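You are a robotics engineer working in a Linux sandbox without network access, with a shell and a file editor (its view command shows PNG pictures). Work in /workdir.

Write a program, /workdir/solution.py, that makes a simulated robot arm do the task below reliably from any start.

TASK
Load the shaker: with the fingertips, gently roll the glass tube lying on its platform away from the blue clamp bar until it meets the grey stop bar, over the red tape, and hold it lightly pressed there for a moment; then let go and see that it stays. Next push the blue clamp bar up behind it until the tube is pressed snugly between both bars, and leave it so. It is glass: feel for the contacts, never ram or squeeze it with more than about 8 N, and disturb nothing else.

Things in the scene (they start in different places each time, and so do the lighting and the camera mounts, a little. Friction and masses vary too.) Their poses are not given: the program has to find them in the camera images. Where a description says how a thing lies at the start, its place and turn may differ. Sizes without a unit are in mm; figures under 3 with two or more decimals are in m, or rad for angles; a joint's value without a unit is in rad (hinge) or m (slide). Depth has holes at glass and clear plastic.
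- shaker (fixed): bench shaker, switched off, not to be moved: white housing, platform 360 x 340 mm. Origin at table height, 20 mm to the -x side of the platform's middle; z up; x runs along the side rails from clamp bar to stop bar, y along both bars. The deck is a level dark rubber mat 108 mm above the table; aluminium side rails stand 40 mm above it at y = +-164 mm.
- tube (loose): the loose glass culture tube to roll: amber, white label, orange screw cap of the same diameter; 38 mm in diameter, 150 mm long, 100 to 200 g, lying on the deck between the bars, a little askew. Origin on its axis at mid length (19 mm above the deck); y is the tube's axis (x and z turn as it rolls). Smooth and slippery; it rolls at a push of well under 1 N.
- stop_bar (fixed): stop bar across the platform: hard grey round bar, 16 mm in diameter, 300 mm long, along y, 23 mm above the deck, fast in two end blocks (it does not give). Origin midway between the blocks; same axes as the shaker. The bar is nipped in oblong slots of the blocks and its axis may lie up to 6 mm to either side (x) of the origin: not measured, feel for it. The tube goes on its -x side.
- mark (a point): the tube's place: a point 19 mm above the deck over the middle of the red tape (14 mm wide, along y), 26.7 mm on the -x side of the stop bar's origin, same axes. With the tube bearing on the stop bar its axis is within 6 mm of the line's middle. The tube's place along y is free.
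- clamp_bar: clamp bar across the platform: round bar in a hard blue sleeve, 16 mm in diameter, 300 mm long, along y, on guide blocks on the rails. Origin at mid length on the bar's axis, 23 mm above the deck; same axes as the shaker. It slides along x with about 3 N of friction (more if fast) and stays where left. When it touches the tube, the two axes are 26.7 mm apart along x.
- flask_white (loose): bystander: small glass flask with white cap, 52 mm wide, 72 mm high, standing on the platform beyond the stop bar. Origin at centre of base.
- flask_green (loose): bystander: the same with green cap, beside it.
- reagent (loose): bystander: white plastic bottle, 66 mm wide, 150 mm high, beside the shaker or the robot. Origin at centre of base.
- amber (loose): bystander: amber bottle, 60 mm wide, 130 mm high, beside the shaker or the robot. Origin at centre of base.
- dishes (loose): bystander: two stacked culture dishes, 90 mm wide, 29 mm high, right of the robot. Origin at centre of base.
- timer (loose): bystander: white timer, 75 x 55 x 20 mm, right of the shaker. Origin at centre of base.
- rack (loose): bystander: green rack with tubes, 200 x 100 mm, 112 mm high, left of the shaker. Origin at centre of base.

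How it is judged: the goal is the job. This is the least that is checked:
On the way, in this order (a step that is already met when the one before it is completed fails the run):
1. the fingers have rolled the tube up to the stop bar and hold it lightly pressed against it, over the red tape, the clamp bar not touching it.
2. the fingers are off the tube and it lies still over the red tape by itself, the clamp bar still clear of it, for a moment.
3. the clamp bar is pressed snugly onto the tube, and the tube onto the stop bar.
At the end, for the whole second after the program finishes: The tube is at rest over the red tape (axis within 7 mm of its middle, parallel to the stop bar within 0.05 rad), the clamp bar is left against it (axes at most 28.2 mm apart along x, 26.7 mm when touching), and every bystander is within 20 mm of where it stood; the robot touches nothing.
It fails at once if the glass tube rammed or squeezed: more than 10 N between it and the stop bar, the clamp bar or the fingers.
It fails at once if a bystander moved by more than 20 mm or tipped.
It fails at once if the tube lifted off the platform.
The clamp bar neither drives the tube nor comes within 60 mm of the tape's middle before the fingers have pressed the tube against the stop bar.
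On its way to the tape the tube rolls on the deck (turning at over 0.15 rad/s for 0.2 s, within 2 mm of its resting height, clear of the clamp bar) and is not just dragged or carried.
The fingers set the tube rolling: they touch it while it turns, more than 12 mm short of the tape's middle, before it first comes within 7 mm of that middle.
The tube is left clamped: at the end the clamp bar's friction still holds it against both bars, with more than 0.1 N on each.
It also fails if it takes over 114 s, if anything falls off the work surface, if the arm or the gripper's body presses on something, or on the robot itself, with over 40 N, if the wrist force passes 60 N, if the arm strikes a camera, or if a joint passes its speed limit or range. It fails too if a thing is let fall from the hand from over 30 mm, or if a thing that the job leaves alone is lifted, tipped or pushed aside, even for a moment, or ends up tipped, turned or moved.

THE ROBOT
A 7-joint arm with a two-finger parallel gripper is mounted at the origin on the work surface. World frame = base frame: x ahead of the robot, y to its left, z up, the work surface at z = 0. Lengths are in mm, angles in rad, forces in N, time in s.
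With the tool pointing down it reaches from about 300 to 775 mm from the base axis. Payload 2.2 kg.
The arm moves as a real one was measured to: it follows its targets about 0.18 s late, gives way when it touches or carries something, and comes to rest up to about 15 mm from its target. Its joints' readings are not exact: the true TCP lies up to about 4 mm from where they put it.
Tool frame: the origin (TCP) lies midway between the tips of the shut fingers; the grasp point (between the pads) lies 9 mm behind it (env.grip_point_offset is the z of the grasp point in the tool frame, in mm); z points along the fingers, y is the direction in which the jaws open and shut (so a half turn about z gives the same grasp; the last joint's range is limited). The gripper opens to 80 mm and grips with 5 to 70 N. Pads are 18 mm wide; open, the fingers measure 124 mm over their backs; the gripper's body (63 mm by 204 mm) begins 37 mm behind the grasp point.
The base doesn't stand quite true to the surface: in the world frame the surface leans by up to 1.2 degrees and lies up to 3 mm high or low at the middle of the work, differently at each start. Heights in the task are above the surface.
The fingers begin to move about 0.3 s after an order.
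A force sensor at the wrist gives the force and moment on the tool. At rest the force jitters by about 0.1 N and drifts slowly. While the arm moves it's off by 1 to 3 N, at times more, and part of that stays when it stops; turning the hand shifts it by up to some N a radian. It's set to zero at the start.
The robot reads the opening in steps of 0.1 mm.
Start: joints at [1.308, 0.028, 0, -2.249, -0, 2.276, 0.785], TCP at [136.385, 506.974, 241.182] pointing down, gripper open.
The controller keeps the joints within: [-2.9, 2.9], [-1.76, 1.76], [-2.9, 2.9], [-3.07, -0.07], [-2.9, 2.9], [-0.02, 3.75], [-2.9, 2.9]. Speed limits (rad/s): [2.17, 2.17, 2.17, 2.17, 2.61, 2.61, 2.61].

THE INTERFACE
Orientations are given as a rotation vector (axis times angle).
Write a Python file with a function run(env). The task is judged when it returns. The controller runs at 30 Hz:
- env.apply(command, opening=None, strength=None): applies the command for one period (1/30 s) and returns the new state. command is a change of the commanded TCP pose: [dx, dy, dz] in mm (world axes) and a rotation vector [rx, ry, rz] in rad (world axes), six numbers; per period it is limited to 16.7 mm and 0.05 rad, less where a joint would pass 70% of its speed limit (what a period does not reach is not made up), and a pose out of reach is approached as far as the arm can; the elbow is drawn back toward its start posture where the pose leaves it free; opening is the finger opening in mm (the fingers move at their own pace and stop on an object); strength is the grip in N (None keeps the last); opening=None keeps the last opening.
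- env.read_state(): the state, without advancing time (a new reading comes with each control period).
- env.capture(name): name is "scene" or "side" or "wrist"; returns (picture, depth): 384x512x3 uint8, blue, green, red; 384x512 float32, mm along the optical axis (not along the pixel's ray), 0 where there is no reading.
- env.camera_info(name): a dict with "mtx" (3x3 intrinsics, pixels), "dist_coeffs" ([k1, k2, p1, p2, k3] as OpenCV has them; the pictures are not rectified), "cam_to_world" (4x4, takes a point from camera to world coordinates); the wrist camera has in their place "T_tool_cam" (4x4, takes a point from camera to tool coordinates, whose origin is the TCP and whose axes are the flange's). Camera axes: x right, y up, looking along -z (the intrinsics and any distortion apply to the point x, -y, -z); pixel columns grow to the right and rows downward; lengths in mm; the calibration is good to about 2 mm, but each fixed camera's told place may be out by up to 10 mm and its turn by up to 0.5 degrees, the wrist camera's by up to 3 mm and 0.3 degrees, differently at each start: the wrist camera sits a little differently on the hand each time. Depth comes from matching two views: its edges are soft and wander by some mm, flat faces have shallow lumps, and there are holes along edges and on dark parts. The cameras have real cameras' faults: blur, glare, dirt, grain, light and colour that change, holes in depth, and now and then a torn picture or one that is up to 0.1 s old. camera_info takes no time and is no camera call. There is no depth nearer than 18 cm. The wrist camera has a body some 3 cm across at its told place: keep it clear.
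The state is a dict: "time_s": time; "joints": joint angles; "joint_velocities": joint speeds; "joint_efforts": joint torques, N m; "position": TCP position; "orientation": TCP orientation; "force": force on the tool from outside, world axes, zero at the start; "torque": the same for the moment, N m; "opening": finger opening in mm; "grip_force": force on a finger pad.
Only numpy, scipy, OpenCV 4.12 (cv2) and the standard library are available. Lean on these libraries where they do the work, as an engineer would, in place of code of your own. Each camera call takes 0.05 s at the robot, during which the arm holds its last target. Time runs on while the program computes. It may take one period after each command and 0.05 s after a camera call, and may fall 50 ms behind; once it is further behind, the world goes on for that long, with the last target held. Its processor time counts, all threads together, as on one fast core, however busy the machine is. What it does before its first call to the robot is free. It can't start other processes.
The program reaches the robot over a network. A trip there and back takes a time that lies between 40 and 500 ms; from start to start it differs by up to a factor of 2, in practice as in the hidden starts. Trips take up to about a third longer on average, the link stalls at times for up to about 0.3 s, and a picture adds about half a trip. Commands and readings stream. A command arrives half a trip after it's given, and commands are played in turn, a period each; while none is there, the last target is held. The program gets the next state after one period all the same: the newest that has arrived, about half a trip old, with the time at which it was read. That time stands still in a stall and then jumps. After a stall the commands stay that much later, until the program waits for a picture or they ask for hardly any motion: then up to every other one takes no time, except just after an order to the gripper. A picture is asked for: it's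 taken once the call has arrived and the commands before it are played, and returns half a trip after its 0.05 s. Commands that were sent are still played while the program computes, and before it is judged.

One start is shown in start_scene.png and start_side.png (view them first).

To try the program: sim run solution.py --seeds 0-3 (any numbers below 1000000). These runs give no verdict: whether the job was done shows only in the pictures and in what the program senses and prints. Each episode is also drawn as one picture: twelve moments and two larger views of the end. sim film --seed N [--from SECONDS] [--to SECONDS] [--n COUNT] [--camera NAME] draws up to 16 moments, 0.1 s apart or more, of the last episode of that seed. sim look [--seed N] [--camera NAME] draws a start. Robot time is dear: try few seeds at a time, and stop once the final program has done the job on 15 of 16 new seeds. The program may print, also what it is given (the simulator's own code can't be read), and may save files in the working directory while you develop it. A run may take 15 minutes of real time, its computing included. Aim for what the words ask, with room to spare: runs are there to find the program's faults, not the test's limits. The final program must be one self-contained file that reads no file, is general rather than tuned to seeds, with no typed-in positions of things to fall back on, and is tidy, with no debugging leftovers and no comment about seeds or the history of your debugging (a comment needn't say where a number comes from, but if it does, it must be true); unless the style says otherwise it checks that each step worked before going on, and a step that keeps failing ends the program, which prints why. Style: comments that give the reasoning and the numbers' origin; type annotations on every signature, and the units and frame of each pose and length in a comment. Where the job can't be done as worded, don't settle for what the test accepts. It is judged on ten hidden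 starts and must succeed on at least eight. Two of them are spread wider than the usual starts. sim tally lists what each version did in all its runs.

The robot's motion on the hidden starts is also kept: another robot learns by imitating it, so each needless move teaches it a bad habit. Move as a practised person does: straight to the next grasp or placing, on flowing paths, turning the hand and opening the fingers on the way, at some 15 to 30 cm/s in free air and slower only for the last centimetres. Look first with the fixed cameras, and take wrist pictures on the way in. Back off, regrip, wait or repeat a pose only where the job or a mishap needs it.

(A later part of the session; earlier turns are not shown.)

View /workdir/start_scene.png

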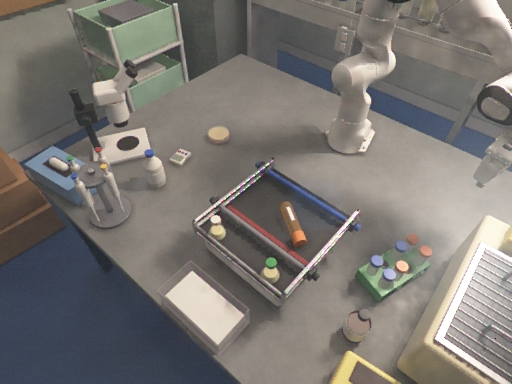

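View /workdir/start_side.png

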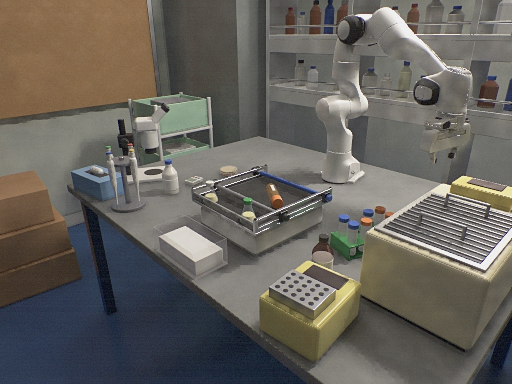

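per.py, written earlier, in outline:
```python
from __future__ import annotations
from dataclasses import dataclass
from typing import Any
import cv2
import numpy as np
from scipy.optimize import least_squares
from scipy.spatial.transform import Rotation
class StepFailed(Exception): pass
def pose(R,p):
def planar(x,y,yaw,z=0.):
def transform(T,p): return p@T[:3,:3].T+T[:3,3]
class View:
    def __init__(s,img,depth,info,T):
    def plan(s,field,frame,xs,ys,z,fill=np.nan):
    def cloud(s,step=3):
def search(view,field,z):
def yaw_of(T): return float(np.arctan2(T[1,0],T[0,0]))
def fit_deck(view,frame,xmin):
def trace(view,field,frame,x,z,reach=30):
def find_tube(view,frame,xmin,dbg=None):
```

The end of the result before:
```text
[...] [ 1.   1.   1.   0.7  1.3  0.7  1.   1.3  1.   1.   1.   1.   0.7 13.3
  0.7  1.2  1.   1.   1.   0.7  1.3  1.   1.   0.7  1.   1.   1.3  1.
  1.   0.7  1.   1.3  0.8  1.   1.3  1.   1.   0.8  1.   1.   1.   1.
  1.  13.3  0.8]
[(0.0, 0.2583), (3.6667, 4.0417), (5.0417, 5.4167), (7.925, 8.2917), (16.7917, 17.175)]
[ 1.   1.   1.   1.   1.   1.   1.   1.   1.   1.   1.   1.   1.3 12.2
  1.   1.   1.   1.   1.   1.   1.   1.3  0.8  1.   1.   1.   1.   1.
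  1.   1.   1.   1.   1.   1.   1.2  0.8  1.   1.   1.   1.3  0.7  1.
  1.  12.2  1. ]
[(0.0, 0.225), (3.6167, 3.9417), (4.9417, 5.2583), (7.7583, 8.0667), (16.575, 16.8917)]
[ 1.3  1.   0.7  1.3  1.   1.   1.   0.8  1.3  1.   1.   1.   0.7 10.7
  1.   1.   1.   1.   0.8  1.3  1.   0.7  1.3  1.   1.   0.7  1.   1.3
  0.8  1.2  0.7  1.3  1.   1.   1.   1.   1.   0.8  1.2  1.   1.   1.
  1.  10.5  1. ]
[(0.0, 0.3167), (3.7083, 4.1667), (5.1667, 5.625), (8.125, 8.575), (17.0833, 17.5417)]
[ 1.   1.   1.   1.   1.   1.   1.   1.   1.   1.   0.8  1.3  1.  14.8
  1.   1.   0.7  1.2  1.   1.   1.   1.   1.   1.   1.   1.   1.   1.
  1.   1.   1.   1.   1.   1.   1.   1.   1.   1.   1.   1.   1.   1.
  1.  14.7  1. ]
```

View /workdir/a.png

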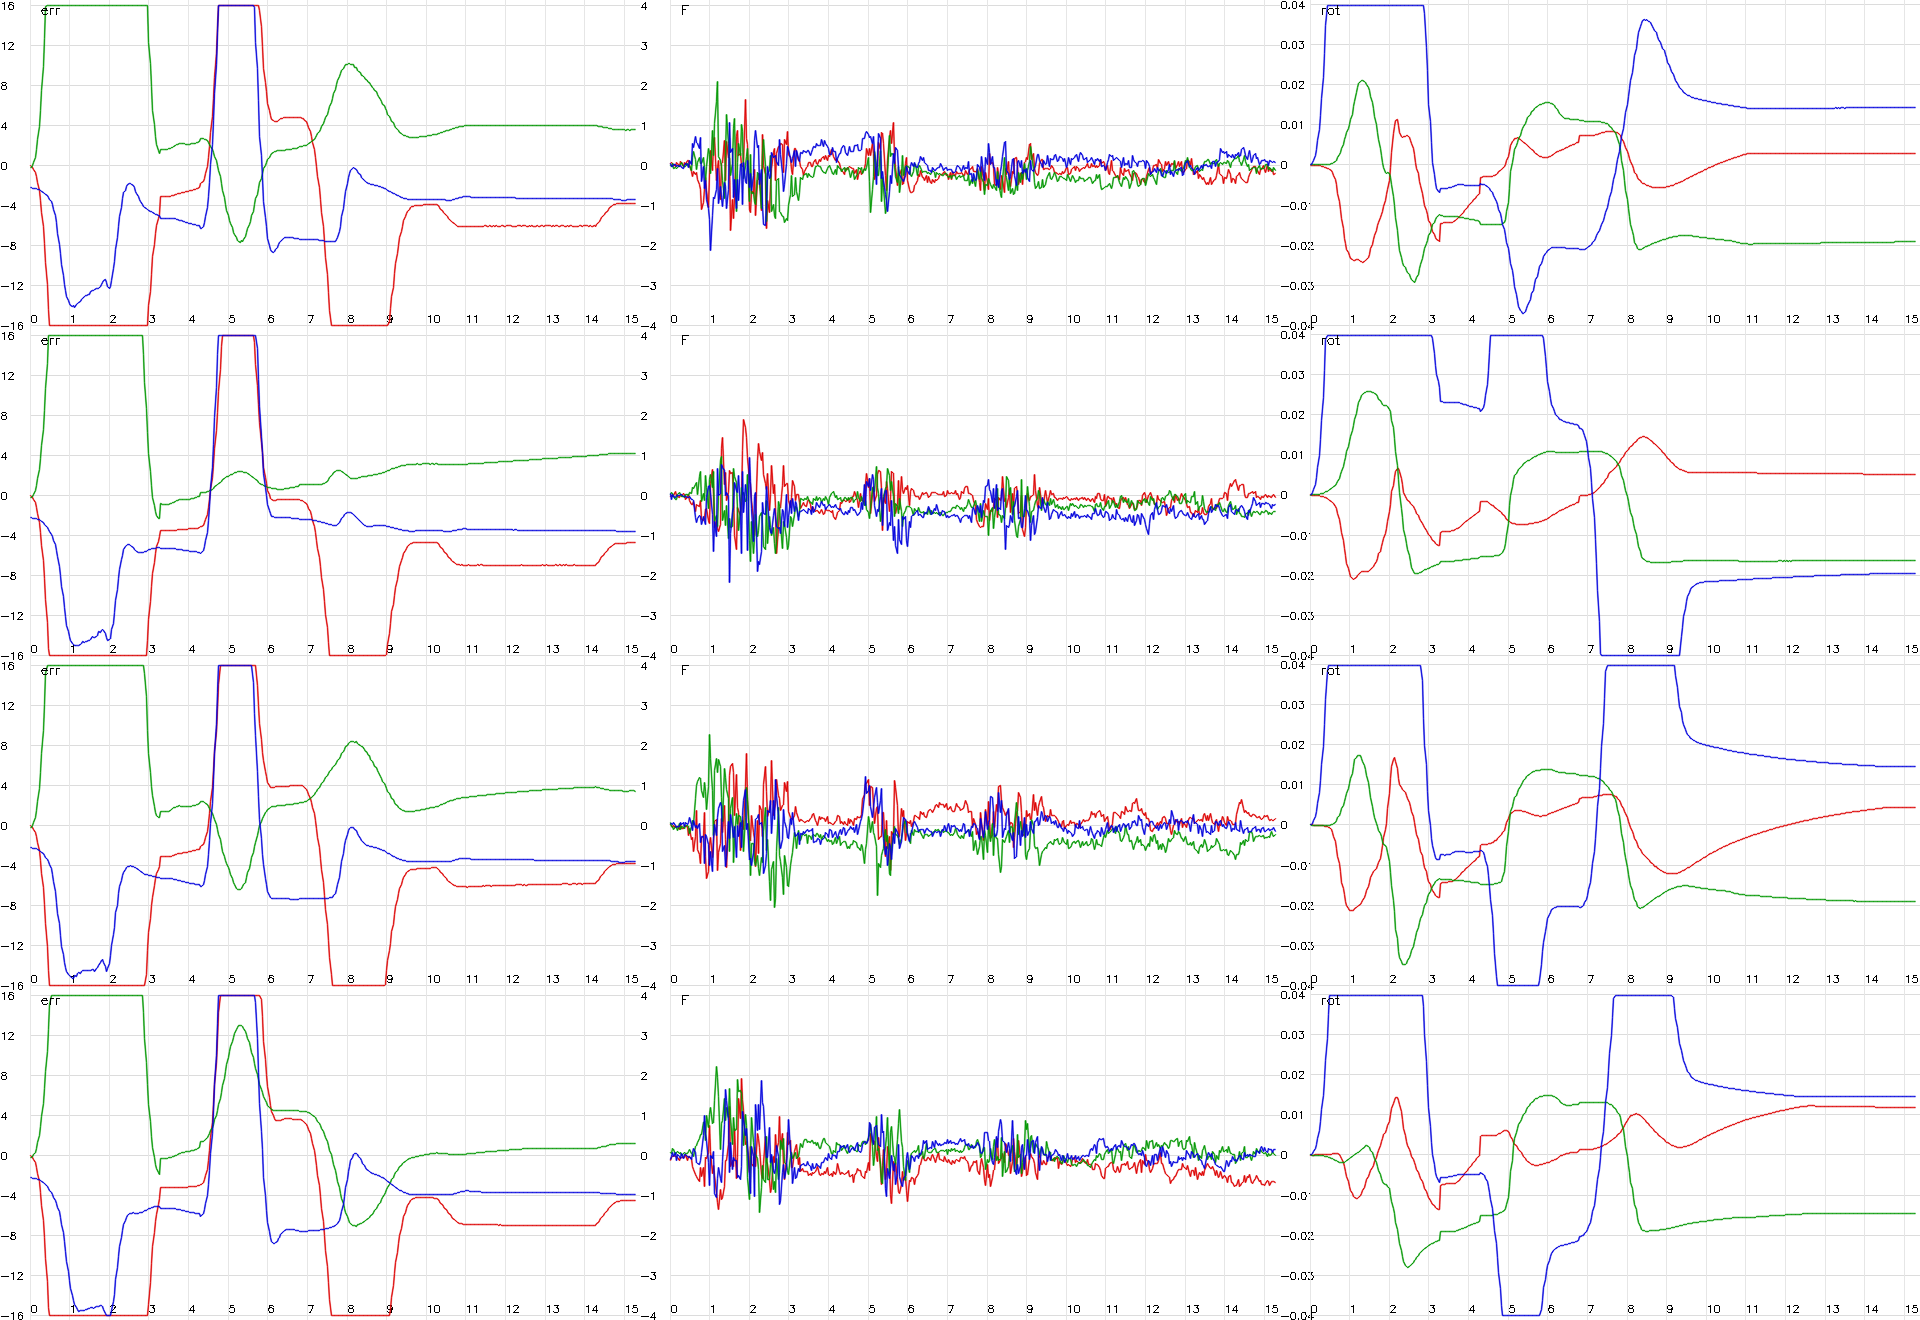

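```bash
cd /workdir; cat > v6.py <<'E'
from per import *
import pickle,glob
o=[]
for f in sorted(glob.glob('data/e1_*')):
    log,caps=pickle.load(open(f,'rb'))
    i=caps[0][2];F,cx,_=survey(View(*caps[0][1],i,i['cam_to_world']))
    for k in (1,2):
        n,im,i,a,b=caps[k]
        T=pose(Rotation.from_rotvec(b['orientation']).as_matrix(),b['position'])@i['T_tool_cam']
        v=View(*im,i,T);G=fit_deck(v,F,cx+30);print(G[:3,3].round(1),G[:3,2].round(3),(b['position']-a['position']).round(2))
    v,u=np.mgrid[:384,:512];xy=cv2.undistortPoints(np.c_[u.ravel(),v.ravel()].astype(np.float32)[:,None],i['mtx'],i['dist_coeffs'])[:,0];d=im[1].ravel()
    z=transform(np.linalg.inv(G)@T,np.c_[xy[:,0]*d,-xy[:,1]*d,-d])[:,2].reshape(384,512)
    c=cv2.applyColorMap(np.clip((z+10)*255/70,0,255).astype(np.uint8),cv2.COLORMAP_TURBO);c[im[1]==0]=0
    o.append(np.vstack([c,im[0]]))
cv2.imwrite('a.png',np.hstack(o))
E
python3 v6.py | grep -v -e trace -e tube -e tape
```

View /workdir/a.png

View /workdir/pics/film_10_3.png

```text
deck [ 0.014  0.019 -7.746] 184 248 1.56
deck [-0.011 -0.024  6.442] 5634 5658 0.69
[ 611.9 -116.5  106.6] [-0.001  0.006  1.   ] [ 1.8   0.39 -0.23]
deck [-0.011 -0.024  6.454] 5689 5714 0.7
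[ 611.9 -116.5  106.6] [-0.002  0.006  1.   ] [ 0.41  0.39 -0.31]
deck [ 0.035 -0.002 -1.748] 204 276 1.56
deck [-0.01  -0.007  4.573] 5230 5251 0.71
[633.   48.4 110.9] [-0.025  0.008  1.   ] [ 0.63  1.5  -0.05]
deck [-0.01  -0.008  4.568] 5250 5273 0.7
[633.   48.4 110.9] [-0.025  0.009  1.   ] [ 0.09  0.39 -0.15]
deck [2.000e-03 1.200e-02 2.132e+00] 171 231 1.55
deck [-0.003 -0.016  0.775] 5182 5243 0.7
[ 603.1 -157.7  110.9] [0.002 0.003 1.   ] [ 0.99  0.7  -0.05]
deck [-0.003 -0.016  0.732] 5167 5226 0.68
[ 603.1 -157.7  110.9] [0.002 0.003 1.   ] [ 0.26  0.27 -0.2 ]
deck [-1.900e-02  6.000e-03 -8.661e+00] 260 339 1.56
deck [ 6.000e-03 -2.000e-02  7.306e+00] 5398 5430 0.7
[619.8 154.9 106.8] [0.01  0.016 1.   ] [ 1.1   1.62 -0.2 ]
deck [ 6.000e-03 -2.000e-02  7.394e+00] 5400 5422 0.72
[619.8 154.9 106.8] [0.01  0.016 1.   ] [ 0.09  0.62 -0.25]
```

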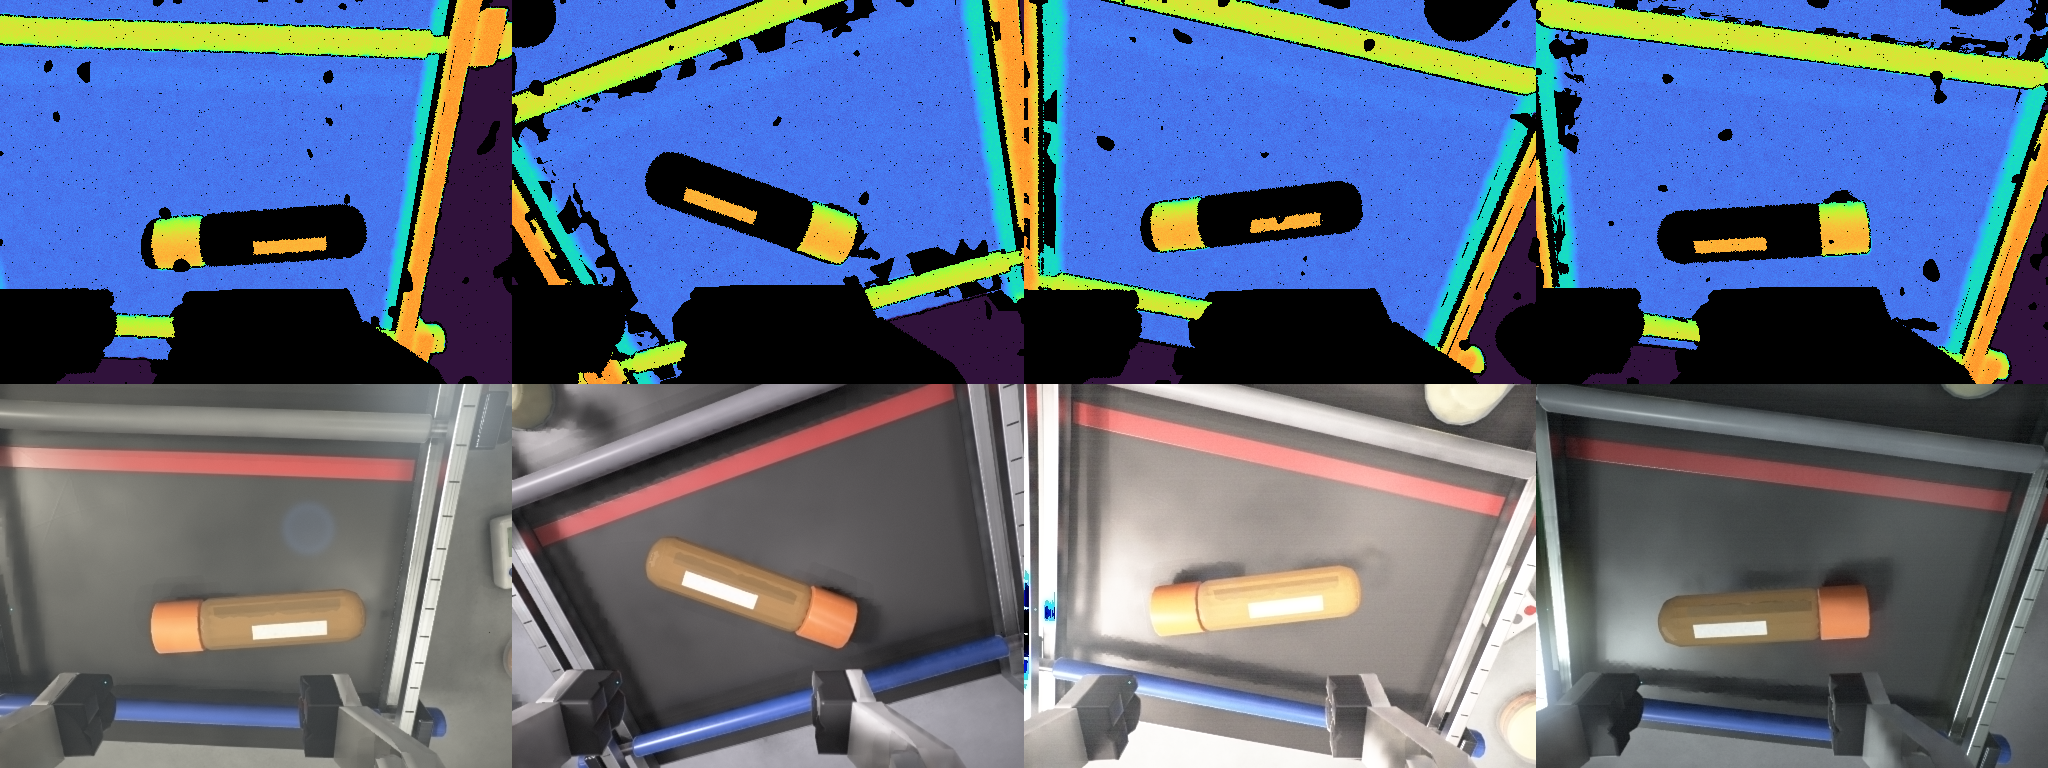

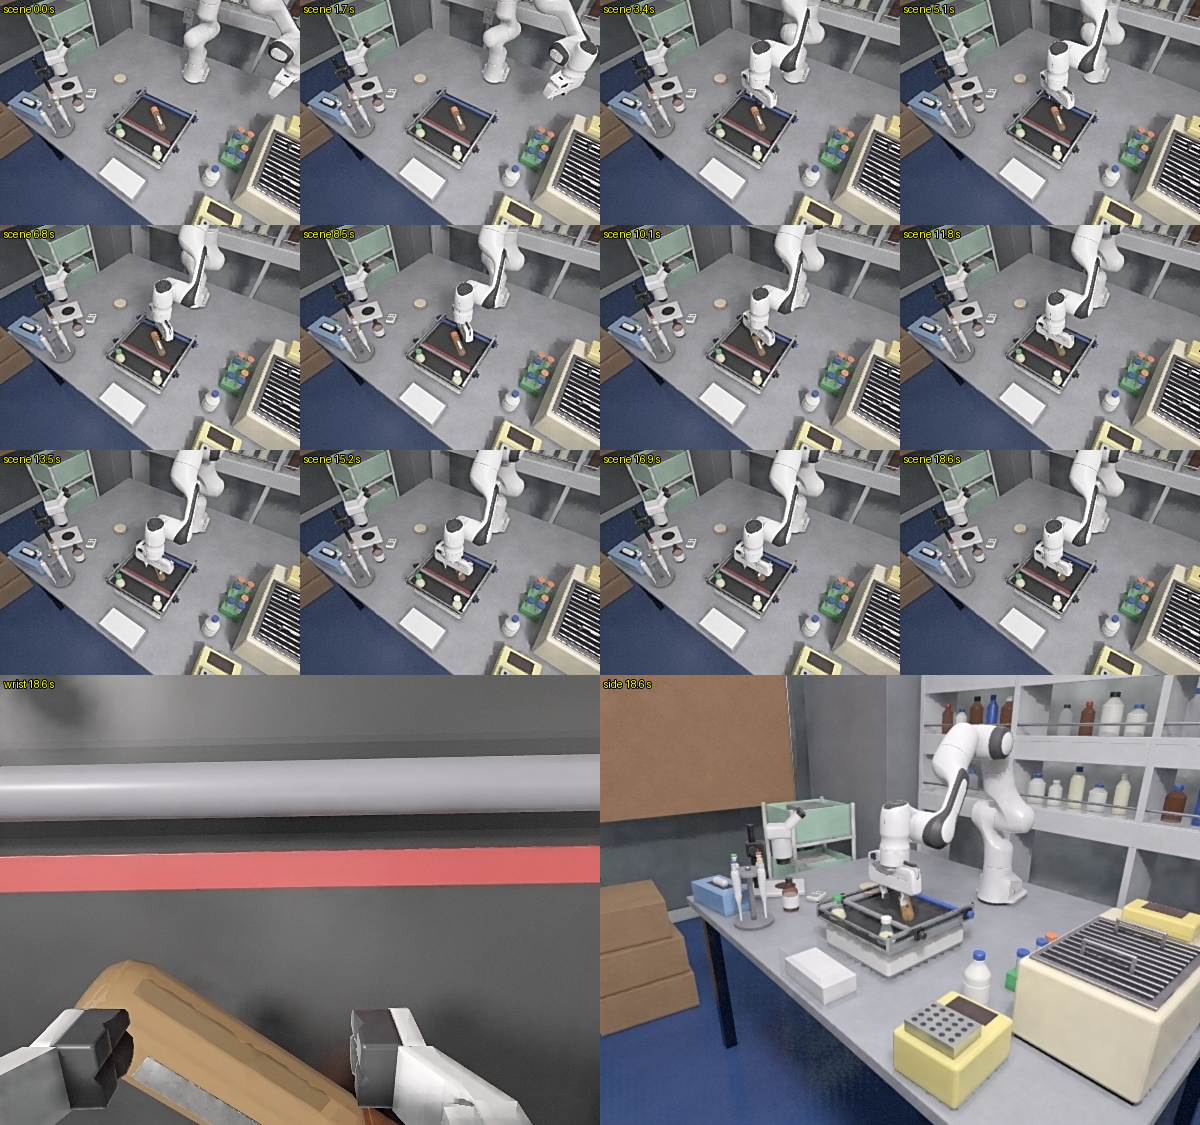

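```bash
cd /workdir; cat > solution.py <<'E'
"""Load the shaker: roll the glass tube up to the stop bar, then clamp it.

The fixed camera finds the platform and a wrist picture on the way in measures
it.  The two fingertips, spread along the tube, come down behind it, roll it
forward and square it up on the stop bar, and feel for that contact.  After a
look to see that the tube stays, they push the clamp bar up in the same way.

Units: mm, rad, N, s.  Frames (4x4 matrices, local point -> parent point):
  world  the robot's base frame.
  deck   origin on the rubber mat at the middle of the red tape, x from the
         clamp bar to the stop bar, y along the bars, z the mat's normal.
  strip  x across, y along a bar, the tape or the tube.
A "hand pose" is a 6-vector in the world frame: the TCP's position, then the
rotation vector that turns the hand away from HAND_DOWN.
"""
from __future__ import annotations

from collections import deque
from dataclasses import dataclass
from typing import Any, Callable, Sequence

import cv2
import numpy as np
from scipy.ndimage import convolve1d
from scipy.optimize import least_squares
from scipy.spatial.transform import Rotation

Array = np.ndarray

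# Sizes from the task description (mm).
DECK_HEIGHT = 108.0  # above the table
BAR_HEIGHT = 23.0  # both bars' axes above the deck
BAR_WIDTH = 16.0
BAR_LENGTH = 300.0
TAPE_WIDTH = 14.0
TUBE_RADIUS = 19.0  # also the height of its axis above the deck
TUBE_LENGTH = 150.0
TOUCHING = 26.7  # along deck x, between the tube's axis and a bar that touches it
STOP_PLAY = 6.0  # the stop bar may lie this far to either side along deck x
PAD_HALF_WIDTH = 9.0

PERIOD = 1 / 30  # s, of the controller
# Fingers down, jaws along world y, wrist camera on the +x side of the hand.
HAND_DOWN = Rotation.from_rotvec([np.pi, 0.0, 0.0])

# Two fingertips this far apart (mm) steer the tube and stay on its straight part.
OPENING = 50.0
FINGER_BACK = OPENING / 2 + 17.0  # mm from the TCP to a fingertip's back, along the jaws

# TCP heights above the deck (mm).
PUSH_HEIGHT = 11.0  # the pads then span the tube's axis (19) and the bars' (23)
LAND_HEIGHT = 15.0  # coming down, the arm was measured to sag up to 5 mm more
CLEAR_HEIGHT = 62.0  # 24 mm over the tube's top
VIEW_HEIGHT = 170.0  # the wrist camera sees both bars, beyond its 180 mm blind range

FINGER_GAP = 14.0  # mm left in front of the pads when they come down behind a thing
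# |deck y| of the TCP (mm) up to which the 204 mm long body stays inside the end blocks.
HAND_Y_LIMIT = 65.0

# Speeds (mm/s).
FREE_SPEED = 250.0
HOP_SPEED = 180.0
LAND_SPEED = 70.0
ROLL_SPEED = 30.0
SLIDE_SPEED = 45.0
FEEL_SPEED = 4.0

PRESS_FORCE = 3.5
BUMP_FORCE = 7.0
ATTEMPTS = 3


class StepFailed(Exception):
    """A step did not work; the message says why."""


# --------------------------------------------------------------------------- geometry

def rigid(rotvec: Sequence[float], position: Sequence[float]) -> Array:
    """4x4 frame from a rotation vector (rad) and a position (mm) in its parent."""
    frame = np.eye(4)
    frame[:3, :3] = Rotation.from_rotvec(rotvec).as_matrix()
    frame[:3, 3] = position
    return frame


def planar(x: float, y: float, yaw: float = 0.0, z: float = 0.0) -> Array:
    """4x4 frame at (x, y, z) mm in its parent, turned by yaw rad about z."""
    return rigid([0.0, 0.0, yaw], [x, y, z])


def transform(frame: Array, points: Array) -> Array:
    """Points (..., 3) in mm, from a frame into its parent."""
    return points @ frame[:3, :3].T + frame[:3, 3]


def place_in(frame: Array, thing: Array) -> tuple[float, float, float]:
    """x, y (mm) and yaw (rad) of one world frame as seen from another."""
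    local = np.linalg.inv(frame) @ thing
    return local[0, 3], local[1, 3], np.arctan2(local[1, 0], local[0, 0])


def hand_pose(deck: Array, x: float, y: float, z: float, yaw: float = 0.0) -> Array:
    """Hand pose (world) with the TCP at x, y, z mm, pushing along yaw rad, in the deck frame."""
    frame = deck @ planar(x, y, yaw, z)
    return np.r_[frame[:3, 3], Rotation.from_matrix(frame[:3, :3]).as_rotvec()]


# ------------------------------------------------------------------------- perception

class View:
    """One picture, as colour contrasts that can be sampled on any plane."""

    def __init__(self, picture: Array, depth: Array, info: dict[str, Array],
                 camera: Array) -> None:
        """camera: the camera's frame in the world (mm); depth in mm."""
        self.matrix, self.distortion = info["mtx"], info["dist_coeffs"]
        self.depth = depth
        # OpenCV's camera axes are the given ones with y and z reversed.
        self.camera = camera @ np.diag([1.0, -1.0, -1.0, 1.0])
        # In differences of logarithms, exposure cancels and the light's colour is a
        # constant, which the searches below cancel in turn by comparing neighbours.
        # The 15 grey levels keep the grain of the dark mat from blowing up.
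        smooth = cv2.GaussianBlur(picture.astype(np.float32), (0, 0), 0.8)
        blue, green, red = cv2.split(np.log(smooth + 15.0))
        self.blue = blue - red  # the clamp bar
        self.amber = green - blue  # the tube and its cap, but not the tape
        self.red = red - green - np.maximum(self.amber - np.median(self.amber[::4, ::4]), 0)

    def plan(self, colour: Array, frame: Array, xs: Array, ys: Array) -> Array:
        """A colour on the grid ys by xs (mm) of a world frame's z = 0; NaN out of view."""
        x, y = np.meshgrid(xs, ys)
        points = transform(np.linalg.inv(self.camera) @ frame, np.dstack([x, y, 0 * x]))
        # The grid is regular, so this is what initUndistortRectifyMap computes, but fast.
        local = np.linalg.inv(self.camera) @ frame
        grid_to_ray = np.c_[local[:3, 0] * (xs[1] - xs[0]), local[:3, 1] * (ys[1] - ys[0]),
                            points[0, 0]]
        u, v = cv2.initUndistortRectifyMap(self.matrix, self.distortion,
                                           np.linalg.inv(grid_to_ray), np.eye(3),
                                           (len(xs), len(ys)), cv2.CV_32FC1)
        return cv2.remap(colour, u, v, cv2.INTER_LINEAR, borderValue=np.nan)

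    def cloud(self) -> Array:
        """World points (mm) of every third depth reading each way."""
        rows, columns = (3 * index for index in np.nonzero(self.depth[::3, ::3] > 0))
        pixels = np.c_[columns, rows].astype(np.float32)[:, None]
        rays = cv2.undistortPoints(pixels, self.matrix, self.distortion)[:, 0]
        depth = self.depth[rows, columns][:, None]
        return transform(self.camera, np.c_[rays * depth, depth])


def search_strip(view: View, colour: Array, name: str, guess: Array,
                 size: tuple[float, float], reach: tuple[float, float, float]) -> Array:
    """World frame of the strip of that colour that stands out most from both its sides.

    guess: world frame to search about, in the strip's plane; size: width and length
    (mm); reach: how far to search along the guess's x and y (mm) and in yaw (rad).
    """
    step = 3.0  # mm, about one pixel of the fixed camera
    count = int((np.hypot(*reach[:2]) + size[1] / 2) / step)
    grid = step * np.arange(-count, count + 1)
    plan = view.plan(colour, guess, grid, grid)
    # Clipping keeps a small vivid thing, such as a cap, from outweighing a long one.
    plan = np.clip(np.nan_to_num(plan - np.median(colour[::4, ::4])), 0.0, 0.4)
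    box = tuple(int(side / step) | 1 for side in size)
    flank = box[0] + 2
    x, y = np.meshgrid(grid, grid)
    best, found = 0.0, guess
    for yaw in np.arange(-reach[2], reach[2] + 0.01, 12.0 / size[1]):
        turn = cv2.getRotationMatrix2D((count, count), np.degrees(yaw), 1.0)
        mean = cv2.blur(cv2.warpAffine(plan, turn, plan.shape), box)
        contrast = mean - np.maximum(np.roll(mean, flank, 1), np.roll(mean, -flank, 1))
        allowed = np.zeros(plan.shape, np.uint8)
        corners = np.array([[-1, -1], [-1, 1], [1, 1], [1, -1]]) * reach[:2] / step
        cv2.fillConvexPoly(allowed, np.int32(corners @ turn[:, :2].T + count), 1)
        _, score, _, (column, row) = cv2.minMaxLoc(contrast, allowed)
        if score > best:
            best, found = score, guess @ planar(0, 0, yaw) @ planar(grid[column], grid[row])
    if best < 0.08:
        raise StepFailed(f"the {name} is not to be seen")
    return found


def trace_strip(view: View, colour: Array, name: str, guess: Array,
                size: tuple[float, float]) -> Array:
    """Refine a strip's world frame (across it, and in yaw) from its two long edges.

    guess: world frame within some 10 mm of the strip; size: width and length (mm).
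    """
    half = size[0] / 2 + 16.0
    xs = np.arange(-half, half + 0.1, 0.5)
    ys = np.arange(-size[1] / 2 + 15.0, size[1] / 2 - 15.0, 2.0)  # without the ends
    plan = cv2.GaussianBlur(view.plan(colour, guess, xs, ys), (13, 3), 2.0, sigmaY=1.0)
    slope = np.nan_to_num(np.gradient(plan, xs, axis=1))
    near, far = xs[slope.argmax(1)], xs[slope.argmin(1)]
    # Rows that the label, glare or a finger spoil show by their width or weak edges.
    strength = np.minimum(slope.max(1), -slope.min(1))
    good = (far - near > 0.7 * size[0]) & (strength > 0.4 * np.percentile(strength, 90))
    if good.sum() < 15:
        raise StepFailed(f"the edges of the {name} are not to be seen")
    middle, along = (near + far)[good] / 2, ys[good]
    fit = least_squares(lambda line: line[0] + line[1] * along - middle,
                        [np.median(middle), 0.0], loss="cauchy", f_scale=0.7)
    if np.sum(abs(fit.fun) < 2.0) < 15:
        raise StepFailed(f"the {name} does not look straight")
    return guess @ planar(fit.x[0], 0.0, -np.arctan(fit.x[1]))


def level_deck(view: View, deck: Array, clamp_x: float) -> Array:
    """The deck frame (world), moved onto the mat as depth shows it between the bars."""
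    points = transform(np.linalg.inv(deck), view.cloud())
    x, y, z = points.T
    points = points[(x > clamp_x + 30) & (x < 0) & (abs(y) < 120) & (abs(z) < 30)]
    if len(points) < 60:
        raise StepFailed("there is too little depth on the deck")
    terms = np.c_[points[:, :2], np.ones(len(points))]
    plane = np.array([0.0, 0.0, np.median(points[:, 2])])
    for tolerance in (8.0, 5.0, 3.0):  # mm; sheds the cap, the label and soft edges
        flat = abs(terms @ plane - points[:, 2]) < tolerance
        plane = np.linalg.lstsq(terms[flat], points[flat, 2], rcond=None)[0]
    return deck @ rigid([plane[1], -plane[0], 0.0], [0.0, 0.0, plane[2]])


@dataclass
class Layout:
    """Where things are."""
    deck: Array  # the deck frame in the world (mm)
    clamp_x: float  # mm, the clamp bar's axis in the deck frame
    tube_x: float  # mm, the tube's middle in the deck frame
    tube_y: float
    skew: float  # rad, from deck x to the way the tube rolls


BAR = (BAR_WIDTH, BAR_LENGTH)
TAPE = (TAPE_WIDTH, BAR_LENGTH)
TUBE = (2 * TUBE_RADIUS, TUBE_LENGTH)


def find_tube(view: View, deck: Array, clamp_x: float) -> Array:
    """Rough world frame of the tube, anywhere between the bars."""
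    return search_strip(view, view.amber, "tube", deck @ planar(clamp_x / 2, 0, 0, TUBE_RADIUS),
                        TUBE, (-clamp_x / 2 + STOP_PLAY + 4, 100.0, 1.0))


def survey_from_afar(view: View) -> Layout:
    """The layout to some 15 mm from a fixed camera, wherever the shaker is in reach."""
    # The arm reaches from 300 to 775 mm; the clamp bar is the platform's nearer end.
    in_reach = planar(500.0, 0.0, 0.0, DECK_HEIGHT + BAR_HEIGHT)
    clamp = search_strip(view, view.blue, "clamp bar", in_reach, BAR, (230.0, 350.0, 0.8))
    tape = search_strip(view, view.red, "red tape", clamp @ planar(190, 0, 0, -BAR_HEIGHT),
                        TAPE, (110.0, 40.0, 0.08))
    gap, side, _ = place_in(clamp, tape)
    deck = level_deck(view, clamp @ planar(gap, side / 2, 0, -BAR_HEIGHT), -gap)
    return Layout(deck, -gap, *place_in(deck, find_tube(view, deck, -gap)))


def measure_clamp(view: View, deck: Array, near_x: float) -> float:
    """Deck x (mm) of the clamp bar's axis, known to lie within 30 mm of near_x."""
    clamp = search_strip(view, view.blue, "clamp bar", deck @ planar(near_x, 0, 0, BAR_HEIGHT),
                         BAR, (30.0, 6.0, 0.0))
    return place_in(deck, trace_strip(view, view.blue, "clamp bar", clamp, BAR))[0]


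def measure_tube(view: View, deck: Array, clamp_x: float) -> tuple[float, float, float]:
    """The tube's x, y (mm) and skew (rad) in the deck frame."""
    tube = trace_strip(view, view.amber, "tube", find_tube(view, deck, clamp_x), TUBE)
    return place_in(deck, tube)


def survey_from_above(view: View, rough: Layout) -> Layout:
    """The layout from a wrist picture, whose errors the fingers largely share."""
    deck = level_deck(view, rough.deck, rough.clamp_x)
    tape = search_strip(view, view.red, "red tape", deck, TAPE, (35.0, 6.0, 0.08))
    x, _, yaw = place_in(deck, trace_strip(view, view.red, "red tape", tape, TAPE))
    deck = deck @ planar(x, 0.0, yaw)
    clamp_x = measure_clamp(view, deck, rough.clamp_x)
    return Layout(deck, clamp_x, *measure_tube(view, deck, clamp_x))


# ----------------------------------------------------------------------------- motion

class Arm:
    """Streams hand poses to the robot and keeps its latest readings."""

    def __init__(self, env: Any) -> None:
        self.env = env
        self.state = env.read_state()
        turn = Rotation.from_rotvec(self.state["orientation"]) * HAND_DOWN.inv()
        self.goal = np.r_[self.state["position"], turn.as_rotvec()]  # hand pose last asked for
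        self.sent = self.goal.copy()  # the same with the lift added
        self.lift = 0.0  # mm along world z, added to make up for the arm's sag
        self.forces = deque([self.state["force"]], maxlen=30)  # N, world, the last second's
        self.fresh = True  # False while the link stalls

    def step(self, goal: Array) -> None:
        """Ask for a hand pose for one period."""
        send = goal + [0.0, 0.0, self.lift, 0.0, 0.0, 0.0]
        turn = Rotation.from_rotvec(send[3:]) * Rotation.from_rotvec(self.sent[3:]).inv()
        state = self.env.apply(np.r_[send[:3] - self.sent[:3], turn.as_rotvec()], OPENING)
        self.fresh = state["time_s"] > self.state["time_s"]
        if self.fresh:
            self.forces.append(state["force"])
        self.goal, self.sent, self.state = goal, send, state

    def hold(self, seconds: float) -> None:
        """Keep still."""
        for _ in range(round(seconds / PERIOD)):
            self.step(self.goal)

    def force(self, samples: int) -> Array:
        """Mean of the last force readings (N, world)."""
        return np.mean(list(self.forces)[-samples:], axis=0)

    def position(self, frame: Array) -> Array:
        """The TCP's measured position (mm) in a world frame."""
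        return transform(np.linalg.inv(frame), self.state["position"])

    def glide(self, legs: Sequence[tuple[Array, float]], run_on: bool = False) -> None:
        """Flow through legs of (hand pose, mm/s); stop at the end unless run_on."""
        poses = np.array([self.goal] + [pose for pose, _ in legs])
        moves = np.diff(poses, axis=0)
        seconds = np.maximum(np.linalg.norm(moves[:, :3], axis=1) / [speed for _, speed in legs],
                             np.linalg.norm(moves[:, 3:], axis=1) / 0.9)  # rad/s
        knots = np.r_[0.0, np.cumsum(seconds)]
        # Half a second's smoothing rounds the corners and the changes of speed.
        window = np.hanning(17)
        margin = len(window) // 2 * PERIOD
        times = np.arange(-margin, knots[-1] + margin + PERIOD, PERIOD)
        path = np.column_stack([np.interp(times, knots, column) for column in poses.T])
        if run_on:
            path += np.outer(np.maximum(times - knots[-1], 0.0), moves[-1] / seconds[-1])
        path = convolve1d(path, window / window.sum(), axis=0, mode="nearest")
        zero = self.force(10)
        for pose in path[times <= knots[-1]] if run_on else path:
            self.step(pose)
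            if np.linalg.norm(self.force(4) - zero) > BUMP_FORCE:
                raise StepFailed("the hand bumped into something")

    def look(self, name: str) -> View:
        """Take a picture with the named camera."""
        picture, depth = self.env.capture(name)
        info = self.env.camera_info(name)
        self.state = self.env.read_state()
        if name != "wrist":
            return View(picture, depth, info, info["cam_to_world"])
        tool = rigid(self.state["orientation"], self.state["position"])
        return View(picture, depth, info, tool @ info["T_tool_cam"])


def observe(arm: Arm, cameras: Sequence[str], read: Callable[[View], Any]) -> Any:
    """What read makes of a picture; the later cameras are tried if one is spoilt."""
    for name in cameras:
        try:
            return read(arm.look(name))
        except StepFailed as failure:
            reason = failure
    raise reason


# ---------------------------------------------------------------------------- the job

def feel(arm: Arm, deck: Array, stroke: Callable[[float], Array], start: float, near: float,
         end: float, speed: float, drag: bool) -> float:
    x, v = start, speed / 2
    zero = arm.force(12)
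    base = 0.0
    while True:
        load = -(arm.force(4) - zero) @ deck[:3, 0]
        if drag and x < near - 5:
            base += 0.05 * (load - base)
        if x > near and load - base > PRESS_FORCE - 0.7:
            break
        if x > end or load > 8:
            raise StepFailed("no contact")
        want = float(np.clip(FEEL_SPEED + 2.5 * (near - x), FEEL_SPEED, speed))
        v = min(want, v + 3.0)
        x += v * PERIOD * arm.fresh
        if x < near:
            arm.lift += 1.0 * PERIOD * (PUSH_HEIGHT - arm.position(deck)[2]) * (x > start + 10)
        arm.step(stroke(x))
    arm.hold(1.5)
    print("felt", x, arm.position(deck), base, -(arm.force(10) - zero) @ deck[:3, 0])
    return arm.position(deck)[0]


def run(env: Any) -> None:
    arm = Arm(env)
    rough = observe(arm, ["scene", "scene", "side"], survey_from_afar)
    arm.glide([(hand_pose(rough.deck, -65, rough.tube_y, VIEW_HEIGHT, rough.skew / 2), FREE_SPEED)])
    arm.hold(0.2)
    lay = observe(arm, ["wrist"] * 3, lambda view: survey_from_above(view, rough))
    print(rough, lay)
    deck = lay.deck
    reach = TUBE_RADIUS + PAD_HALF_WIDTH
    c, s = np.cos(lay.skew), np.sin(lay.skew)
    x0, y0 = lay.tube_x - (reach + FINGER_GAP) * c, lay.tube_y - (reach + FINGER_GAP) * s
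    x1, y1 = lay.tube_x - reach * c, lay.tube_y - reach * s
    near = -reach - STOP_PLAY - 2
    free = max(TOUCHING * (1 - c) - 65 * abs(s) - lay.tube_x, 0)
    y2 = np.clip(lay.tube_y + free * s / c + np.sign(s) * 65 * (1 - c), -HAND_Y_LIMIT, HAND_Y_LIMIT)
    def stroke(x: float) -> Array:
        u = np.clip((x - x1) / (near - x1), 0, 1)
        return hand_pose(deck, x, y1 + (y2 - y1) * (1 - (1 - u) ** 1.3), PUSH_HEIGHT, lay.skew * (1 - u * u * (3 - 2 * u)))
    arm.glide([(hand_pose(deck, x0, y0, CLEAR_HEIGHT, lay.skew), HOP_SPEED),
               (hand_pose(deck, x0, y0, LAND_HEIGHT, lay.skew), LAND_SPEED),
               (stroke(x1), ROLL_SPEED)], run_on=True)
    xt = feel(arm, deck, stroke, x1, near, near + 35, ROLL_SPEED, False)
    print(observe(arm, ["wrist"], lambda view: measure_tube(view, deck, lay.clamp_x)), y2)
    arm.glide([(hand_pose(deck, xt - 14, y2, PUSH_HEIGHT + 3), 25), (hand_pose(deck, xt - 20, y2, CLEAR_HEIGHT), 100)])
    arm.hold(0.2)
    for _ in range(2):
        print(observe(arm, ["wrist"], lambda view: measure_tube(view, deck, lay.clamp_x)))
    x1 = lay.clamp_x - BAR_WIDTH / 2 - PAD_HALF_WIDTH
    x0 = x1 - FINGER_GAP
    arm.glide([(hand_pose(deck, x0, y2, CLEAR_HEIGHT), HOP_SPEED),
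               (hand_pose(deck, x0, y2, LAND_HEIGHT), LAND_SPEED),
               (hand_pose(deck, x1, y2, PUSH_HEIGHT), ROLL_SPEED)], run_on=True)
    near = xt - 15.7
    xc = feel(arm, deck, lambda x: hand_pose(deck, x, y2, PUSH_HEIGHT), x1, near, near + 30, SLIDE_SPEED, True)
    arm.glide([(hand_pose(deck, xc - 12, y2, PUSH_HEIGHT + 3), 25), (hand_pose(deck, xc - 14, y2, CLEAR_HEIGHT + 10), 100)])
    arm.hold(0.2)
    view = arm.look("wrist")
    print(xt - xc, measure_tube(view, deck, lay.clamp_x), measure_clamp(view, deck, -TOUCHING))
E
cat > dev.py <<'E'
import sys,pickle,time,types,traceback,numpy as np
m=types.ModuleType('sol');sys.modules['sol']=m
exec(compile(open('/workdir/solution.py').read(),'solution.py','exec'),m.__dict__)
class W:
    def __init__(s,e): s.e=e;s.log=[];s.caps=[];s.p=np.zeros(3)
    def apply(s,c,*a,**k):
        r=s.e.apply(c,*a,**k);s.p=s.p+c[:3];s.log.append((s.p,r));return r
    def read_state(s): return s.e.read_state()
    def camera_info(s,n): return s.e.camera_info(n)
    def capture(s,n):
        r=s.e.capture(n);s.caps.append((n,r,s.e.camera_info(n),s.e.read_state()));return r
def run(env):
    w=W(env);decks=[];f=m.survey_from_above
    def g(*a):
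        r=f(*a);decks.append(r);print('LAY',np.round([r.clamp_x,r.tube_x,r.tube_y,r.skew],2),r.deck[:3,3].round(1));return r
    m.survey_from_above=g
    try: m.run(w)
    except Exception: print(traceback.format_exc())
    key='%d_%d'%tuple(abs(w.caps[0][2]['cam_to_world'][:2,3]*10));print('key',key)
    pickle.dump((w.log,w.caps,[d.deck for d in decks]),open('/workdir/data/r_%s.pkl'%key,'wb'))
E
cat > v7.py <<'E'
from solution import *
import pickle,glob,time
np.set_printoptions(precision=3,suppress=True)
def mk(c):
    n,im,i,s=c[0],c[1],c[2],c[-1]
    return View(*im,i,i['cam_to_world'] if n!='wrist' else rigid(s['orientation'],s['position'])@i['T_tool_cam'])
def show(l): return np.r_[l.deck[:3,3],l.clamp_x,l.tube_x,l.tube_y,l.skew]
if __name__=='__main__':
  for f in sorted(glob.glob('data/g_*')):
    d=pickle.load(open(f,'rb'))
    for n in ('scene','side'):
        i=d[n+'_info']
        try: print(n,show(survey_from_afar(View(*d[n],i,i['cam_to_world']))))
        except StepFailed as e: print(n,e)
  for f in sorted(glob.glob('data/e1_*')):
    log,caps=pickle.load(open(f,'rb'))
    t=time.process_time();r=survey_from_afar(mk(caps[0]));print(show(r),time.process_time()-t)
    for k in (1,2):
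        t=time.process_time();l=survey_from_above(mk(caps[k]),r);print('  ',show(l),time.process_time()-t)
    print('     ',np.array(measure_tube(mk(caps[3]),l.deck,l.clamp_x)))
E
python3 v7.py
```

```text
scene [ 636.127   40.321  106.396 -181.127  -89.57    10.771   -0.68 ]
side the red tape is not to be seen
scene [ 599.098 -165.487  110.118 -187.     -99.147   23.518    0.36 ]
side the red tape is not to be seen
scene [ 614.812 -123.367   99.813 -184.    -110.799  -44.571    0.12 ]
side the red tape is not to be seen
scene [ 625.47   158.882   99.491 -189.64  -104.474    4.879    0.12 ]
side the red tape is not to be seen
scene [ 613.881   88.642  117.879 -196.     -79.402   32.111   -0.28 ]
side the red tape is not to be seen
scene [ 606.652  148.2    112.661 -160.144  -67.779   -9.103   -0.44 ]
side the red tape is not to be seen
[ 614.812 -123.367   99.813 -184.    -110.799  -44.571    0.12 ] 0.07610043299999991
   [ 618.51  -124.088  106.74  -188.184 -109.59   -65.325    0.126] 0.02829476200000003
   [ 618.325 -124.059  106.774 -188.164 -109.209  -65.28     0.117] 0.02536729900000001
      [-109.58   -59.282    0.123]
[ 636.127   40.321  106.396 -181.127  -89.57    10.771   -0.68 ] 0.07608711000000001
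   [ 637.286   40.322  111.098 -184.302  -88.049   12.115   -0.677] 0.023065705000000047
   [ 637.14    40.322  111.084 -184.167  -87.832   11.995   -0.673] 0.022120257000000088
      [-89.835  13.614  -0.672]
[ 599.098 -165.487  110.118 -187.     -99.147   23.518    0.36 ] 0.07573448800000016
   [ 615.411 -168.805  110.915 -190.271 -103.967   15.909    0.32 ] 0.02484627599999989
   [ 615.288 -168.779  110.883 -190.233 -103.891   15.93     0.325] 0.02319641799999994
      [-101.53    13.614    0.332]
[ 625.47   158.882   99.491 -189.64  -104.474    4.879    0.12 ] 0.07211926600000007
   [ 621.17   157.779  106.811 -193.779 -101.518   -0.938    0.196] 0.02295402599999985
   [ 621.274  157.803  106.883 -193.932 -102.362   -1.094    0.232] 0.023719908999999983
      [-101.403   -0.899    0.202]
```

```bash
cd /workdir; python3 - <<'E'
s=open('solution.py').read()
a=s.index('        x, y = np.meshgrid(xs, ys)\n        points');b=s.index('        u, v = cv2.initUn')
s=s[:a]+'''        local = np.linalg.inv(self.camera) @ frame
        # The homography from a grid cell (column, row, 1) to its place before the camera.
        grid_to_ray = local[:3, [0, 1, 3]] @ [[xs[1] - xs[0], 0.0, xs[0]],
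                                              [0.0, ys[1] - ys[0], ys[0]],
                                              [0.0, 0.0, 1.0]]
'''+s[b:]
s=s.replace("    x, y = np.meshgrid(grid, grid)\n","")
s=s.replace('''    near, far = xs[slope.argmax(1)], xs[slope.argmin(1)]
''','''    rise, fall = slope * (xs < 4.0), -slope * (xs > -4.0)
    near, far = xs[rise.argmax(1)], xs[fall.argmax(1)]
''').replace("np.minimum(slope.max(1), -slope.min(1))","np.minimum(rise.max(1), fall.max(1))")
s=s.replace('''    good = (far - near > 0.7 * size[0]) & (strength > 0.4 * np.percentile(strength, 90))
''','''    good = (far - near > 0.8 * size[0]) & (strength > 0.3 * np.percentile(strength, 90))
    if good.any():
        good &= abs(far - near - np.median((far - near)[good])) < 4.0
''')
s=s.replace('trace_strip(view, view.amber, "tube"','trace_strip(view, -view.blue, "tube"')
a=s.index('    tape = search_strip(view, view.red, "red tape", clamp @');b=s.index('def measure_clamp')
s=s[:a]+'''    # The stop bar can hide the tape from here, so the deck's origin is provisional.
    deck = level_deck(view, clamp @ planar(SPAN, 0, 0, -BAR_HEIGHT), -SPAN)
    return Layout(deck, -SPAN, *place_in(deck, find_tube(view, deck, -SPAN)))


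'''+s[b:]
s=s.replace("PAD_HALF_WIDTH = 9.0\n","PAD_HALF_WIDTH = 9.0\nSPAN = 180.0  # half the platform: the room that is searched ahead of the clamp bar\n")
s=s.replace("TAPE, (35.0, 6.0, 0.08))","TAPE, (90.0, 6.0, 0.12))")
s=s.replace('''    deck = deck @ planar(x, 0.0, yaw)
    clamp_x = measure_clamp(view, deck, rough.clamp_x)''','''    deck = deck @ planar(x, 0.0, yaw)
    clamp_x = measure_clamp(view, deck, rough.clamp_x - x)''')
s=s.replace("hand_pose(rough.deck, -65,","hand_pose(rough.deck, -55,").replace("    print(rough, lay)\n","")
open('solution.py','w').write(s)
E
python3 v7.py
```

```text
scene [ 635.      42.     106.398 -180.     -87.394    9.122   -0.6  ]
side [ 626.      30.     116.643 -180.     -78.581   33.205   -0.68 ]
scene [ 593.132 -159.686  110.133 -180.     -93.533   17.903    0.36 ]
side there is too little depth on the deck
scene [ 611.58  -118.288   99.922 -180.    -107.722  -53.506    0.12 ]
side [ 642.153 -117.144   94.496 -180.    -124.052  -49.401    0.04 ]
scene [ 615.037  160.958   99.372 -180.     -93.338    2.619    0.12 ]
side [ 607.755  119.995  112.098 -180.     -78.915   35.918    0.2  ]
scene [ 598.497   93.291  118.224 -180.     -62.752   29.624   -0.28 ]
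side [ 610.218   75.61   105.75  -180.     -66.427   49.41    -0.28 ]
scene [ 626.617  147.906  113.038 -180.     -88.405  -10.698   -0.44 ]
side [ 632.258  153.834  108.309 -180.     -81.056   15.621   -0.52 ]
[ 611.58  -118.288   99.922 -180.    -107.722  -53.506    0.12 ] 0.07573197599999992
   [ 619.274 -119.651  106.657 -188.168 -109.589  -68.348    0.122] 0.028659734999999964
   [ 619.142 -119.631  106.681 -188.23  -109.262  -71.326    0.123] 0.027721417000000192
      [-109.392  -65.298    0.123]
[ 635.      42.     106.398 -180.     -87.394    9.122   -0.6  ] 0.07217793899999991
   [ 637.103   42.002  111.052 -184.152  -87.139   11.44    -0.677] 0.023773065999999954
   [ 637.068   42.002  111.039 -184.104  -88.949    9.066   -0.677] 0.022771989999999853
      [-89.025  12.985  -0.675]
[ 593.132 -159.686  110.133 -180.     -93.533   17.903    0.36 ] 0.07284372400000017
   [ 616.339 -164.4    110.932 -190.4   -103.092    9.851    0.328] 0.02511766900000012
   [ 616.237 -164.379  110.889 -190.339 -103.109    9.834    0.329] 0.024708679000000178
      [-101.85    10.308    0.331]
[ 615.037  160.958   99.372 -180.     -93.338    2.619    0.12 ] 0.07185495299999989
   [ 620.492  162.245  106.588 -193.891 -102.001   -4.086    0.192] 0.024773476000000016
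   [ 620.397  162.222  106.664 -193.88  -102.057   -4.098    0.192] 0.023157335000000057
      [-101.574   -4.       0.199]
```

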